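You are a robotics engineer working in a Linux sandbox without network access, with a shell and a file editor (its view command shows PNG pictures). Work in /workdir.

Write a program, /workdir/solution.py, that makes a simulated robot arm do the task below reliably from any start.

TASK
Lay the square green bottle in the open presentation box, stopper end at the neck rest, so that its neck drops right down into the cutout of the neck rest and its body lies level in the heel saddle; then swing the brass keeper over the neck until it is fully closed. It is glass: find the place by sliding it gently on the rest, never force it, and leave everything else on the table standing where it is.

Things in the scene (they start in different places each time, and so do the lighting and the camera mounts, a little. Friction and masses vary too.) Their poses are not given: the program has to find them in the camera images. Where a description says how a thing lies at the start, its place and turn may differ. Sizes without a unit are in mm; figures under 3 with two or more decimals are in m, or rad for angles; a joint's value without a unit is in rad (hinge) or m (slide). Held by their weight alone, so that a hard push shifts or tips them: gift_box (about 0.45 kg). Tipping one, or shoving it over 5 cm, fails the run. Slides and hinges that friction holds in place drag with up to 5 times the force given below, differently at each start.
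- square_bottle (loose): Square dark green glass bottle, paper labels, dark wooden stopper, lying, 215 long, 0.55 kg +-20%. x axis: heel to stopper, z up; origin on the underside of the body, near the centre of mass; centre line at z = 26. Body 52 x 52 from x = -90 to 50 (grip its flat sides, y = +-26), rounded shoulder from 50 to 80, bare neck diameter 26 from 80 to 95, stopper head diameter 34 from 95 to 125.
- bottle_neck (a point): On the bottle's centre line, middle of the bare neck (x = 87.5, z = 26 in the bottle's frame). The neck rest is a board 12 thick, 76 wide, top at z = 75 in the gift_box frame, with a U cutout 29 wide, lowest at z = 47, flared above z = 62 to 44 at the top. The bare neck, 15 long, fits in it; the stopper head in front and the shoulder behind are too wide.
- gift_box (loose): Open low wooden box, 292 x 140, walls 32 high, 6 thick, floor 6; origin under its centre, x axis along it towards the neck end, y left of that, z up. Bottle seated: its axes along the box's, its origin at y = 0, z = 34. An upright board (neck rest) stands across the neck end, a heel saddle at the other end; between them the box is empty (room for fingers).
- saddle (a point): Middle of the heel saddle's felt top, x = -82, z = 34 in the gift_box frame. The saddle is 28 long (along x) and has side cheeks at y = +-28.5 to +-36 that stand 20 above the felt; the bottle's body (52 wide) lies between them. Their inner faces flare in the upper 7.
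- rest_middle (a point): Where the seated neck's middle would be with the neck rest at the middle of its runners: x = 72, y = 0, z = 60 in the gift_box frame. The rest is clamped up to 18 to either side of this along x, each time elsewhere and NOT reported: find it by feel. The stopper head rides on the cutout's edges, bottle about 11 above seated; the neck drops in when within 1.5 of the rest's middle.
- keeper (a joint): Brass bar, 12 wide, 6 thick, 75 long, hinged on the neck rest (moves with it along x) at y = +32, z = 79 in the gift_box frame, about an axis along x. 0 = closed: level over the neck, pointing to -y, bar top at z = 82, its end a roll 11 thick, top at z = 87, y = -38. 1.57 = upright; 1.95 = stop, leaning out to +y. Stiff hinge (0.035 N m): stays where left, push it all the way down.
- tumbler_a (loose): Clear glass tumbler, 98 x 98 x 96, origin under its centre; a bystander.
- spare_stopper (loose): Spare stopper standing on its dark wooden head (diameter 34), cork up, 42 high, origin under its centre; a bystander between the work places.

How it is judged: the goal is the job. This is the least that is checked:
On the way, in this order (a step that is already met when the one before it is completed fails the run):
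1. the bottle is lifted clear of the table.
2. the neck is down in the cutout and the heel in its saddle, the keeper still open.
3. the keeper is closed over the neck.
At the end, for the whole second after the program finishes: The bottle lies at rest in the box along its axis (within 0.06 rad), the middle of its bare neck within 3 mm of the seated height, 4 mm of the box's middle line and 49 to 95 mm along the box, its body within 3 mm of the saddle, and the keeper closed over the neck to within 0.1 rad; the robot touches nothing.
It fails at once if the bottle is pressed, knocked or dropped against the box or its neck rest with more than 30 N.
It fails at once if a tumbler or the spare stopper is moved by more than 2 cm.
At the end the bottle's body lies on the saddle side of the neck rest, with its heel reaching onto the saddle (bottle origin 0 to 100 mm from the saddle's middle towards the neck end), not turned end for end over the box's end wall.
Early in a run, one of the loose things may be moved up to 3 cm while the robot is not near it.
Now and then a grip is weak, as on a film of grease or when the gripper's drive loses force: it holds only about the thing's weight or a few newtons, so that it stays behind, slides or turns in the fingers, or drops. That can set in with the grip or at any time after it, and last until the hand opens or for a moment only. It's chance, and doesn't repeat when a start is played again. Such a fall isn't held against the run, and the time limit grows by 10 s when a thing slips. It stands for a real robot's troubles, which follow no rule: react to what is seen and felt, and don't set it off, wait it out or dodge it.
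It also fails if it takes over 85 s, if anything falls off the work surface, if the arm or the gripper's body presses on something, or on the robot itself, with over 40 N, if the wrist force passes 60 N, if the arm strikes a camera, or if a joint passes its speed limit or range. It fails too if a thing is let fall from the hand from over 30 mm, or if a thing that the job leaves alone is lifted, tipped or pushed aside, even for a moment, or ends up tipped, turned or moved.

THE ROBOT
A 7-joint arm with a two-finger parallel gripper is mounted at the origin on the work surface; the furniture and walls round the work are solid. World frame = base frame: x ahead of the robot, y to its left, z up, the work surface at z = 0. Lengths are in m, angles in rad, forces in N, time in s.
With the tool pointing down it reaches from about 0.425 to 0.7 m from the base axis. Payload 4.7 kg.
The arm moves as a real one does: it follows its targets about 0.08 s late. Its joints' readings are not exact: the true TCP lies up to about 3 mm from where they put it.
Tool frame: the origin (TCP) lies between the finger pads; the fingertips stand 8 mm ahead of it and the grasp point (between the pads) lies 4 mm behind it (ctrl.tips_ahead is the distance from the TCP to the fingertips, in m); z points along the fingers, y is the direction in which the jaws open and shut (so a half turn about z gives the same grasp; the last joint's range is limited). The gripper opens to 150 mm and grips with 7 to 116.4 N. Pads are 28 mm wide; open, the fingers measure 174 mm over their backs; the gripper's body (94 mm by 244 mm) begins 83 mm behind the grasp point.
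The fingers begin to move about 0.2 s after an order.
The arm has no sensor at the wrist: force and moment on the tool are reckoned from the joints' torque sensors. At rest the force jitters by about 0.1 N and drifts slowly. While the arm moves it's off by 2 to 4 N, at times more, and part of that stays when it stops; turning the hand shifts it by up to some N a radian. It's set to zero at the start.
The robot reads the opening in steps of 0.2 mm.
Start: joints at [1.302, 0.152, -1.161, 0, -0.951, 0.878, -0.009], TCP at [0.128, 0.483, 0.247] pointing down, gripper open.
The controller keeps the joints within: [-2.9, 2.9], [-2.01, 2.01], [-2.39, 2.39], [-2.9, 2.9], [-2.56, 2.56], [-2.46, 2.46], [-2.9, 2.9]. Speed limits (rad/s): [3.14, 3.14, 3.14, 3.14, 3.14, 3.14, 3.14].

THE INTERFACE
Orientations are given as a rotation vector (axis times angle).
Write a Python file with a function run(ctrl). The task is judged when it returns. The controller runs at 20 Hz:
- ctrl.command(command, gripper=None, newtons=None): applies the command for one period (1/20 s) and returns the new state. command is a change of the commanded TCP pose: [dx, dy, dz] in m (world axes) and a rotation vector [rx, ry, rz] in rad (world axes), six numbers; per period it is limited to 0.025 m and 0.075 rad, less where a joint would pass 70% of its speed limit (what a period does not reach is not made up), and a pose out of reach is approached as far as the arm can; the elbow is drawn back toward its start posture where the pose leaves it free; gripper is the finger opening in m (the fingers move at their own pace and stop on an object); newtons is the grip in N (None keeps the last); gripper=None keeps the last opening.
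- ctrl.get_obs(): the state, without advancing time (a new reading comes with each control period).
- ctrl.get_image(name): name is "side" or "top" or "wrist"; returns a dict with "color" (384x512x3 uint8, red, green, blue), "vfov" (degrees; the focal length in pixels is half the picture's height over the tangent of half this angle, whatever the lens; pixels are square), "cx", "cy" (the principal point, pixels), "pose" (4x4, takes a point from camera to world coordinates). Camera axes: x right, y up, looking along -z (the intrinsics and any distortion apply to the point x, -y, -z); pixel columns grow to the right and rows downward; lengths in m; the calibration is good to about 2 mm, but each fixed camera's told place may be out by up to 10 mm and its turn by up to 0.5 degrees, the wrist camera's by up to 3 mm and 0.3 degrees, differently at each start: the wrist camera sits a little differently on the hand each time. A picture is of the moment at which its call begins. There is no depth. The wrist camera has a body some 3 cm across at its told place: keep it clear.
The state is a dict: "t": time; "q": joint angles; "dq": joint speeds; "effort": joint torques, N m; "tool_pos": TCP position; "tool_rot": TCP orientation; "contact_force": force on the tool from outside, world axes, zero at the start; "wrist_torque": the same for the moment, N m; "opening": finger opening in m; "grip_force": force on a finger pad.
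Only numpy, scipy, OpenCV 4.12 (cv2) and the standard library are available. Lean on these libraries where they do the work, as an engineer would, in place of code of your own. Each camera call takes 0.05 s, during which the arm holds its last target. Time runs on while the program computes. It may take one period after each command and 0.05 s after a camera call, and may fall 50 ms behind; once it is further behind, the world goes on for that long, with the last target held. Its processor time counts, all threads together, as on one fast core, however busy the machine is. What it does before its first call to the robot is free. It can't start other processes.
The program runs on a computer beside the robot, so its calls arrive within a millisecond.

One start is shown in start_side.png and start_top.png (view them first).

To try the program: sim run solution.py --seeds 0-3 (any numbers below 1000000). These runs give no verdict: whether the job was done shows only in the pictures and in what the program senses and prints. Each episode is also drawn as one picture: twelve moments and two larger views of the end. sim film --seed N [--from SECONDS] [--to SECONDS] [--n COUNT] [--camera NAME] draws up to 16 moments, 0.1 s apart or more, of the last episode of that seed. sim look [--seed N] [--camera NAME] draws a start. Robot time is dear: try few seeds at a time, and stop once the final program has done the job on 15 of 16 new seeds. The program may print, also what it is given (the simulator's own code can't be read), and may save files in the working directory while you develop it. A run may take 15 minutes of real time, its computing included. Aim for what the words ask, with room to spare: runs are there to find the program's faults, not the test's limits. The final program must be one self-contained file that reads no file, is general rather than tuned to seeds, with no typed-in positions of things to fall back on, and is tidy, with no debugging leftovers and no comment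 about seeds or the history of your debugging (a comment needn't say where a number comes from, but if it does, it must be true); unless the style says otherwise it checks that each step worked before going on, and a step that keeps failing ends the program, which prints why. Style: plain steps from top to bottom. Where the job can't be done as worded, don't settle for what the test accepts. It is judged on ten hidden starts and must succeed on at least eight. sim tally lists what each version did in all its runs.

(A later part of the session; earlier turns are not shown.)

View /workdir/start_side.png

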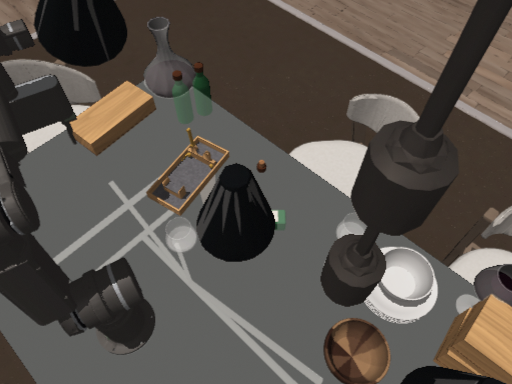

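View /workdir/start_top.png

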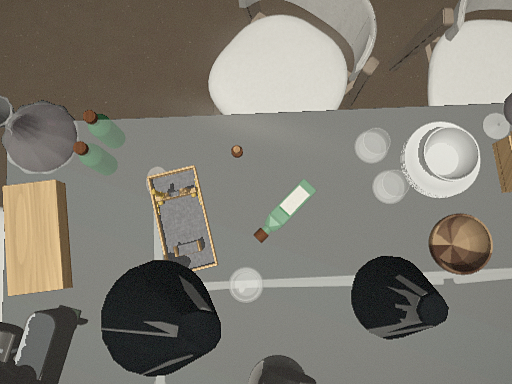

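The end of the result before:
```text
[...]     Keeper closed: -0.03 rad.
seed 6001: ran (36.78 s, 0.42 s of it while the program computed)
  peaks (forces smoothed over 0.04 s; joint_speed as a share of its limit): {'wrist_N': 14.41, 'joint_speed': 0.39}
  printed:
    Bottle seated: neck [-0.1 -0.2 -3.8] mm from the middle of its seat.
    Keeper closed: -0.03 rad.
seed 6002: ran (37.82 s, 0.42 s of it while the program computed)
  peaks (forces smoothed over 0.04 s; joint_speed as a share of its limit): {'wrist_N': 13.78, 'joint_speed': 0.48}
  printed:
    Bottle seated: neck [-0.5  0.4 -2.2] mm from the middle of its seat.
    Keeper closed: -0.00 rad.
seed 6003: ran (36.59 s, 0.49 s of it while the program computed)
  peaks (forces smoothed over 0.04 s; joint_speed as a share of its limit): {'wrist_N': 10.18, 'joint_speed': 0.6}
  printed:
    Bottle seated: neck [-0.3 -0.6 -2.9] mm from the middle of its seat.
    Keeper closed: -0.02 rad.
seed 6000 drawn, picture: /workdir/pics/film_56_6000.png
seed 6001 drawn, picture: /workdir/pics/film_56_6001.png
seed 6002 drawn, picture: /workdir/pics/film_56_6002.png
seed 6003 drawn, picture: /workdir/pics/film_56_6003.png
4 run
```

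```bash
cd /workdir && sim run solution.py --seeds 6004-6009
```

```text
seed 6004: ran (36.78 s, 0.42 s of it while the program computed)
  peaks (forces smoothed over 0.04 s; joint_speed as a share of its limit): {'wrist_N': 11.65, 'joint_speed': 0.4}
  printed:
    Bottle seated: neck [-0.4 -0.1 -2.2] mm from the middle of its seat.
    Keeper closed: -0.02 rad.
seed 6005: ran (41.08 s, 0.53 s of it while the program computed)
  peaks (forces smoothed over 0.04 s; joint_speed as a share of its limit): {'wrist_N': 12.96, 'joint_speed': 0.45}
  printed:
    Bottle seated: neck [-0.4  0.4 -1. ] mm from the middle of its seat.
    Keeper closed: -0.01 rad.
seed 6006: ran (39.04 s, 0.44 s of it while the program computed)
  peaks (forces smoothed over 0.04 s; joint_speed as a share of its limit): {'wrist_N': 11.0, 'joint_speed': 0.43}
  printed:
    Bottle seated: neck [-0.2 -0.3 -2.3] mm from the middle of its seat.
    Keeper closed: -0.01 rad.
seed 6007: ran (41.28 s, 0.53 s of it while the program computed)
  peaks (forces smoothed over 0.04 s; joint_speed as a share of its limit): {'wrist_N': 10.32, 'joint_speed': 0.48}
  printed:
    Bottle seated: neck [-1.4  0.3 -2.1] mm from the middle of its seat.
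    Keeper closed: -0.01 rad.
seed 6008: ran (56.71 s, 0.81 s of it while the program computed)
  peaks (forces smoothed over 0.04 s; joint_speed as a share of its limit): {'wrist_N': 13.66, 'joint_speed': 0.59}
  printed:
    Starting again: the bottle slipped as it was lifted
    Starting again: the bottle slid out of the fingers
    Bottle seated: neck [ 0.3 -0.5 -2.3] mm from the middle of its seat.
    Keeper closed: -0.02 rad.
seed 6009: ran (58.01 s, 0.96 s of it while the program computed)
  peaks (forces smoothed over 0.04 s; joint_speed as a share of its limit): {'wrist_N': 10.77, 'joint_speed': 0.51}
  printed:
    Bottle seated: neck [-0.3  0.7 -5.6] mm from the middle of its seat.
    Keeper closed: -0.03 rad.
seed 6004 drawn, picture: /workdir/pics/film_62_6004.png
seed 6005 drawn, picture: /workdir/pics/film_62_6005.png
seed 6006 drawn, picture: /workdir/pics/film_62_6006.png
seed 6007 drawn, picture: /workdir/pics/film_62_6007.png
seed 6008 drawn, picture: /workdir/pics/film_62_6008.png
seed 6009 drawn, picture: /workdir/pics/film_62_6009.png
6 run
```

View /workdir/pics/film_62_6008.png

```bash
cd /workdir && sim run solution.py --seeds 6010-6015
```

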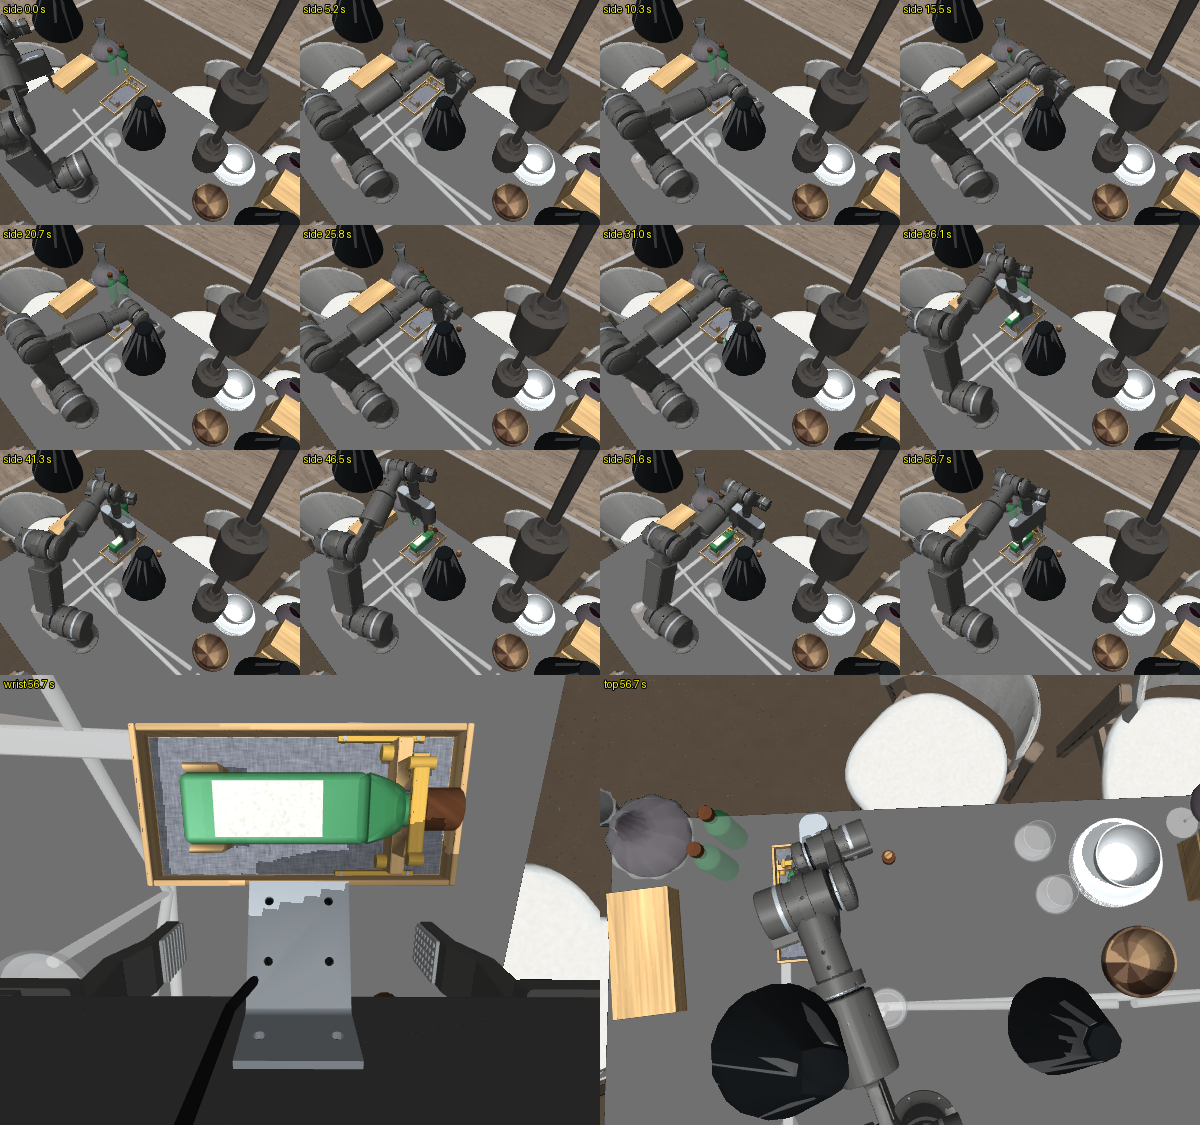

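```text
seed 6010: ran (37.53 s, 0.38 s of it while the program computed)
  peaks (forces smoothed over 0.04 s; joint_speed as a share of its limit): {'wrist_N': 8.96, 'joint_speed': 0.47}
  printed:
    Bottle seated: neck [-0.6  0.1 -1.5] mm from the middle of its seat.
    Keeper closed: -0.01 rad.
seed 6011: ran (56.04 s, 0.89 s of it while the program computed)
  peaks (forces smoothed over 0.04 s; joint_speed as a share of its limit): {'wrist_N': 12.11, 'joint_speed': 0.55}
  printed:
    Bottle seated: neck [-0.7  0.2 -3.3] mm from the middle of its seat.
    Keeper closed: -0.01 rad.
seed 6012: ran (37.83 s, 0.48 s of it while the program computed)
  peaks (forces smoothed over 0.04 s; joint_speed as a share of its limit): {'wrist_N': 11.68, 'joint_speed': 0.57}
  printed:
    Bottle seated: neck [-0.6 -0.7 -1.9] mm from the middle of its seat.
    Keeper closed: -0.01 rad.
seed 6013: ran (42.32 s, 0.57 s of it while the program computed)
  peaks (forces smoothed over 0.04 s; joint_speed as a share of its limit): {'wrist_N': 15.57, 'joint_speed': 0.59}
  printed:
    Laying the bottle down as it is: the bottle catches on the rest
    Bottle seated: neck [ 2.2  0.2 -4.9] mm from the middle of its seat.
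    Keeper closed: -0.03 rad.
seed 6014: ran (55.64 s, 0.74 s of it while the program computed)
  peaks (forces smoothed over 0.04 s; joint_speed as a share of its limit): {'wrist_N': 13.54, 'joint_speed': 0.53}
  printed:
    Bottle seated: neck [-0.3 -0.6 -0.7] mm from the middle of its seat.
    Keeper closed: 0.01 rad.
seed 6015: ran (36.34 s, 0.54 s of it while the program computed)
  peaks (forces smoothed over 0.04 s; joint_speed as a share of its limit): {'wrist_N': 12.83, 'joint_speed': 0.51}
  printed:
    Bottle seated: neck [-0.5 -0.3 -1.8] mm from the middle of its seat.
    Keeper closed: -0.02 rad.
seed 6010 drawn, picture: /workdir/pics/film_68_6010.png
seed 6011 drawn, picture: /workdir/pics/film_68_6011.png
seed 6012 drawn, picture: /workdir/pics/film_68_6012.png
seed 6013 drawn, picture: /workdir/pics/film_68_6013.png
seed 6014 drawn, picture: /workdir/pics/film_68_6014.png
seed 6015 drawn, picture: /workdir/pics/film_68_6015.png
6 run
```

```bash
cd /workdir && python3 - <<'E'
import cv2,glob,numpy as np
I=[]
for s in range(6000,6016):
    im=cv2.imread(glob.glob(f'pics/film_*_{s}.png')[0])[675:935,70:530].copy();cv2.putText(im,str(s),(5,250),0,.6,(0,0,255),2);I.append(im)
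cv2.imwrite('m.png',np.vstack([np.hstack(I[i:i+4]) for i in range(0,16,4)]))
E
sim film --seed 6013 --from 22 --to 31 --n 12 --camera wrist; sim tally | tail -9; python3 -m pyflakes solution.py 2>&1 | head
```

View /workdir/m.png

```text
picture: /workdir/pics/part_10_6013.png
version 21, dbg.py: 1 runs, on seeds 2000; peak wrist force 9 N, highest fall 0 mm, largest shift of a thing to be left alone 0 mm
version 22, solution.py: 5 runs, on seeds 2000,3000-3003; peak wrist force 14 N, highest fall 0 mm, largest shift of a thing to be left alone 0 mm
version 23, solution.py: 4 runs, on seeds 4000-4003; peak wrist force 11 N, highest fall 0 mm, largest shift of a thing to be left alone 0 mm
version 24, dbg.py: 1 runs, on seeds 4002; peak wrist force 8 N, highest fall 0 mm, largest shift of a thing to be left alone 0 mm
version 25, dbg.py: 2 runs, on seeds 60,4002; peak wrist force 13 N, highest fall 0 mm, largest shift of a thing to be left alone 0 mm
version 26, solution.py: 4 runs, on seeds 5000-5003; peak wrist force 13 N, highest fall 0 mm, largest shift of a thing to be left alone 0 mm
version 27, dbg.py: 1 runs, on seeds 5000; peak wrist force 5 N, highest fall 0 mm, largest shift of a thing to be left alone 0 mm
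version 28, dbg.py: 1 runs, on seeds 5000; peak wrist force 21 N, highest fall 0 mm, largest shift of a thing to be left alone 0 mm
version 29, solution.py as it stands: 16 runs, on seeds 6000-6015; peak wrist force 16 N, highest fall 19 mm, largest shift of a thing to be left alone 0 mm
```

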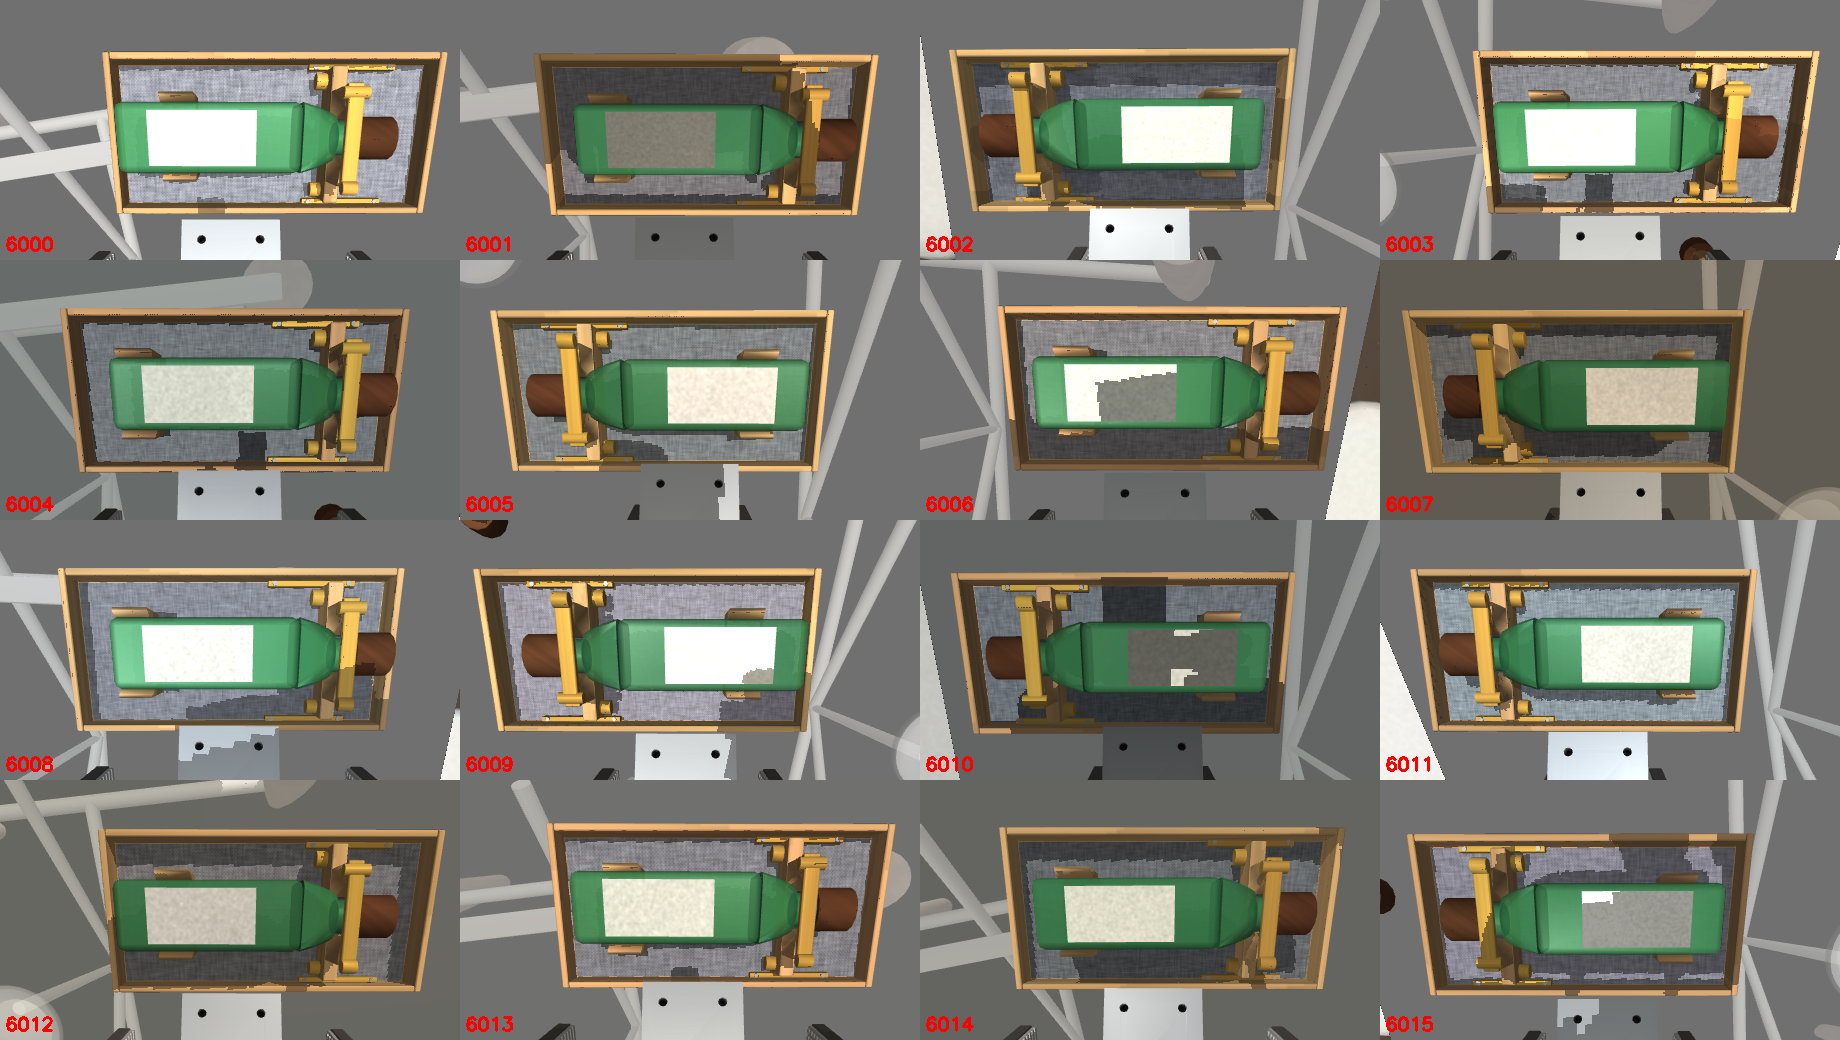

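View /workdir/pics/part_10_6013.png

```bash
cd /workdir && sim tally | head -8; sed -n '/^def tilted_from_lamp/,/^def viewpoint/p;/^def find_bottle/,/^class Hold/p' solution.py; grep -n -i "seed\|debug\|open(" solution.py
```

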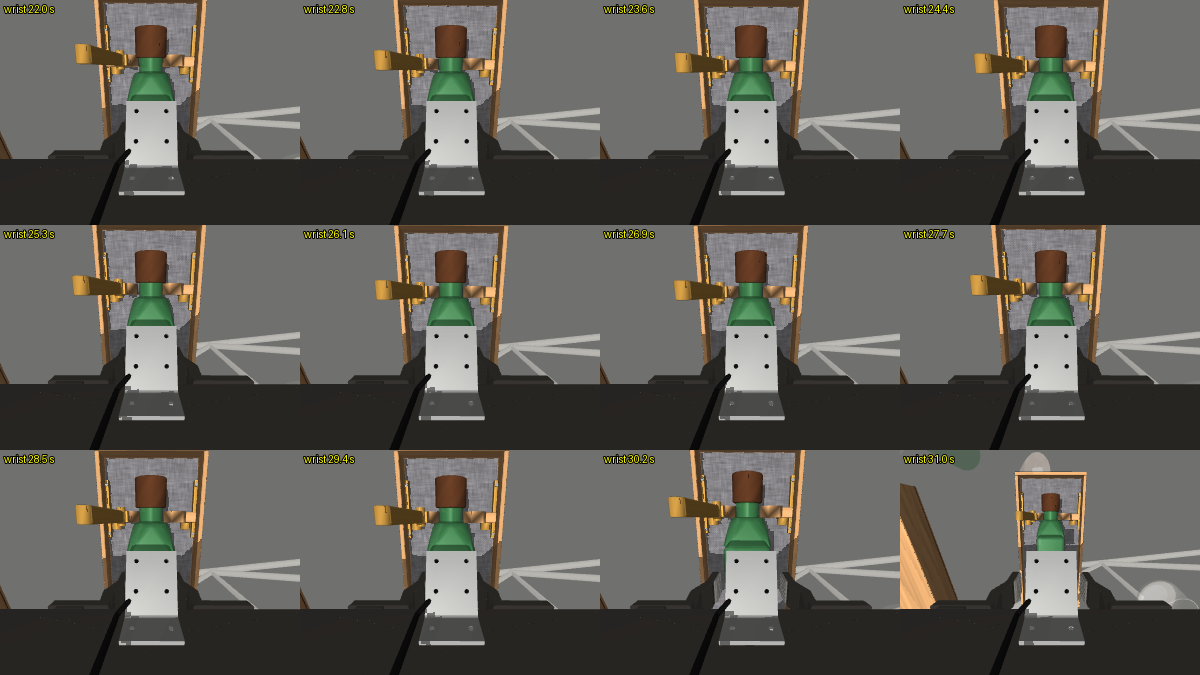

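```text
versions 1-17: 25 runs
version 18, dbg.py: 2 runs, on seeds 1001,1003; peak wrist force 4 N, highest fall 0 mm, largest shift of a thing to be left alone 0 mm
version 19, dbg.py: 2 runs, on seeds 1001,1003; peak wrist force 13 N, highest fall 0 mm, largest shift of a thing to be left alone 0 mm
version 20, solution.py: 4 runs, on seeds 2000-2003; peak wrist force 14 N, highest fall 1 mm, largest shift of a thing to be left alone 0 mm
version 21, dbg.py: 1 runs, on seeds 2000; peak wrist force 9 N, highest fall 0 mm, largest shift of a thing to be left alone 0 mm
version 22, solution.py: 5 runs, on seeds 2000,3000-3003; peak wrist force 14 N, highest fall 0 mm, largest shift of a thing to be left alone 0 mm
version 23, solution.py: 4 runs, on seeds 4000-4003; peak wrist force 11 N, highest fall 0 mm, largest shift of a thing to be left alone 0 mm
version 24, dbg.py: 1 runs, on seeds 4002; peak wrist force 8 N, highest fall 0 mm, largest shift of a thing to be left alone 0 mm
def tilted_from_lamp(hand, most_tilt):
    """The hand tilted about its TCP where that is needed to take the wrist away from the low lamp."""
    tilt = np.clip(-lamp_room(hand) * norm(hand[:2, 3]) / WRIST_Z, 0, most_tilt)
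    frame = pose(*hand[:3, 3], azimuth(hand))
    return frame @ pose(roll=-tilt) @ inv(frame) @ hand


def viewpoint(thing, back):
def find_bottle(robot, rough):
    """Exact pose of the bottle from two wrist pictures that agree. Leaves the hand above it."""
    for _ in range(3):
        robot.move(viewpoint(rough, 0.05), via_radius=0.55)
        robot.take_bearings()
        views = [robot.look()]
        rough = spot_bottle(views[0], rough)
        robot.move(pose(z=min(0.0, rough[2, 3] + 0.13 - TRAVEL_Z)) @ viewpoint(rough, 0.0))
        robot.settle(0.002)
        views.append(robot.look())
        bottle, share = fit(views, bottle_edges, rough, [0.01, 0.01, 0.02, 0.05, 0.15, 0], (5, 2.5))
        _, _, z, yaw, pitch, _ = numbers(bottle)
        sunk = z - 0.09 * abs(pitch) < LYING_Z - 0.018  # an end inside the table: the slope is a misreading
        if z < LYING_Z + 0.010 and (abs(pitch) < 0.07 or sunk):  # flat on the table
            flat = pose(*apply(bottle, [NECK_X, 0, 0]), yaw) @ pose(-NECK_X)
            bottle, share = fit(views, bottle_edges, flat, [0.01, 0.01, 0.004, 0.05, 0, 0], (4, 2.5))
            bottle[2, 3] = LYING_Z
        if share > 0.55:
            return bottle
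    raise Setback("the pictures of the bottle disagree")


def on_table(bottle):
    return np.isclose(bottle[2, 3], LYING_Z)


def grasp_on(bottle, offset, most_tilt=0.09):
    """Hand pose with the pads on the bottle's flat sides, shifted and turned by offset from its centre of mass."""
    x, y, z, yaw, pitch, _ = numbers(bottle)
    return tilted_from_lamp(pose(x, y, z - 0.003, yaw, np.clip(pitch, -0.3, 0.3)) @ offset, most_tilt)


def seating_grasp(bottle, box):
    """The camera faces the neck. Near the low lamp the hand leans that way, to keep the wrist out at both places."""
    def merit(grasp):
        lean = numbers(inv(bottle) @ grasp)[4]
        at_box = box.seat(-SHORT - 0.015) @ pose(pitch=lean)
        return min(lamp_room(grasp) + 0.005, lamp_room(at_box), 0.0) if lean < MAX_LEAN else -np.inf

    return max((grasp_on(bottle, pose(pitch=lean)) for lean in (0.0, 0.08, 0.16, 0.24)), key=merit)


def gap(T, half_size, points):
    """Least distance of points from a column of the given half size about the z axis of T (< 0: inside)."""
    return (abs(apply(inv(T), points)[:, :2]) - half_size).max(axis=1).min()


def hand_room(grasp, box):
    """Clearance of a hand coming down to the table from the keeper, the box's walls and the tall tableware."""
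    keeper = list(product(np.linspace(0.048, 0.096, 4), (0.029, 0.066), (0.12, 0.155)))
    walls = [(x, y, 0.032) for x, y in product(np.linspace(-0.146, 0.146, 16), np.linspace(-0.07, 0.07, 8))]
    body_ends = apply(grasp, [(0, -0.075, 0.14), (0, 0.075, 0.14)])[:, :2]
    far_left_corner = np.maximum(0.43 - body_ends[:, 1], 0.735 - norm(body_ends, axis=1)).min() - BODY[0]
    return min(gap(grasp, BODY, apply(box.pose, keeper)), gap(grasp, FINGERS, apply(box.pose, walls)), far_left_corner)


def approach(robot, grasp):
    if lamp_room(grasp) < -0.025:
        raise Failure("the arm cannot get at the bottle without striking the low lamp")
    robot.move(grasp @ pose(z=robot.target[2, 3] - grasp[2, 3]))
    robot.move(grasp @ pose(z=0.065), speed=0.2, limit=12)
    robot.settle(0.002)


def grip(robot, grasp, newtons):
    robot.move(grasp, speed=0.055, limit=8)
    robot.settle()
    robot.set_jaws(0.035, newtons)
    if not 0.048 < robot.state["opening"] < 0.061:
        raise Setback(f"the jaws closed to {robot.state['opening'] * 1000:.0f} mm, not on the bottle's flat sides")
    robot.holding, robot.grasp = True, grasp


def lies_awkwardly(bottle, box):
    """The hand cannot face a neck that points at the robot, nor come down close beside the keeper or the lamp."""
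    grasp = seating_grasp(bottle, box)
    cramped = hand_room(grasp, box) < 0.008 or lamp_room(grasp) < -0.012
    return twist(bottle) > MAX_TWIST or on_table(bottle) and cramped


def shift_bottle(robot, bottle, box, stopper):
    """Take the bottle in whatever way there is room for and lay it down near by where it can be taken properly."""
    def room(grasp):
        reach = norm(apply(grasp, [0, 0, 0.35])[:2])
        return min(hand_room(grasp, box), gap(grasp, FINGERS, [stopper[:3, 3]]) - 0.017,
                   0.03 + lamp_room(grasp) / 2, reach - 0.39, 0.75 - reach)

    def grasp_merit(grasp):
        along, _, _, _, lean, roll = abs(numbers(inv(bottle) @ grasp))
        return min(room(grasp), 0.025) - 0.08 * along - 0.02 * lean - 0.04 * roll

    def spot_merit(spot):
        points = apply(spot, outline)
        radii = norm(points[:, :2], axis=1)
        free = min(gap(box.pose, (0.146, 0.070), points) - 0.01, norm(points - stopper[:3, 3], axis=1).min() - 0.035,
                   radii.min() - 0.35, 0.74 - radii.max(), 0.03 + lamp_room(spot) / 2,
                   room(spot @ inv(bottle) @ grasp), room(seating_grasp(spot, box)))
        return min(free, 0.03) - 0.1 * norm(spot[:2, 3] - bottle[:2, 3])

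    facing = pose(yaw=np.pi if twist(bottle) > 2.6 else 0.0)
    offsets = [pose(along, 0, 0.006, pitch=lean) @ facing
               for along in (0.0, 0.03, -0.03, -0.05, -0.065) for lean in (0.0, -0.18, 0.18, -0.35, 0.35)]
    grasp = max((grasp_on(bottle, offset, most_tilt=0.27) for offset in offsets), key=grasp_merit)

    outline = list(product(np.linspace(-0.09, 0.125, 9), (-0.026, 0.026), (0,)))
    now, most = wrap(numbers(bottle)[3] - azimuth(bottle)), MAX_TWIST - 0.15
    twists = (-most, most) if abs(now) > most else (now,)
    places = [pose(dx, dy) @ bottle for dx, dy in product(np.arange(-0.1, 0.11, 0.025), repeat=2)]
    spot = max((pose(*p[:2, 3], LYING_Z, azimuth(p) + t) for p in places for t in twists), key=spot_merit)

    approach(robot, grasp)
    grip(robot, grasp, 1.6 * GRIP)
    robot.to_height(grasp[2, 3] + 0.075)
    laid = spot @ inv(bottle) @ grasp
    robot.move(pose(z=0.075) @ laid)
    robot.move(pose(z=0.015) @ laid, speed=0.12, limit=12)
    put_down(robot, laid[2, 3], 0.015, 5)
    return spot


class Hold:
```

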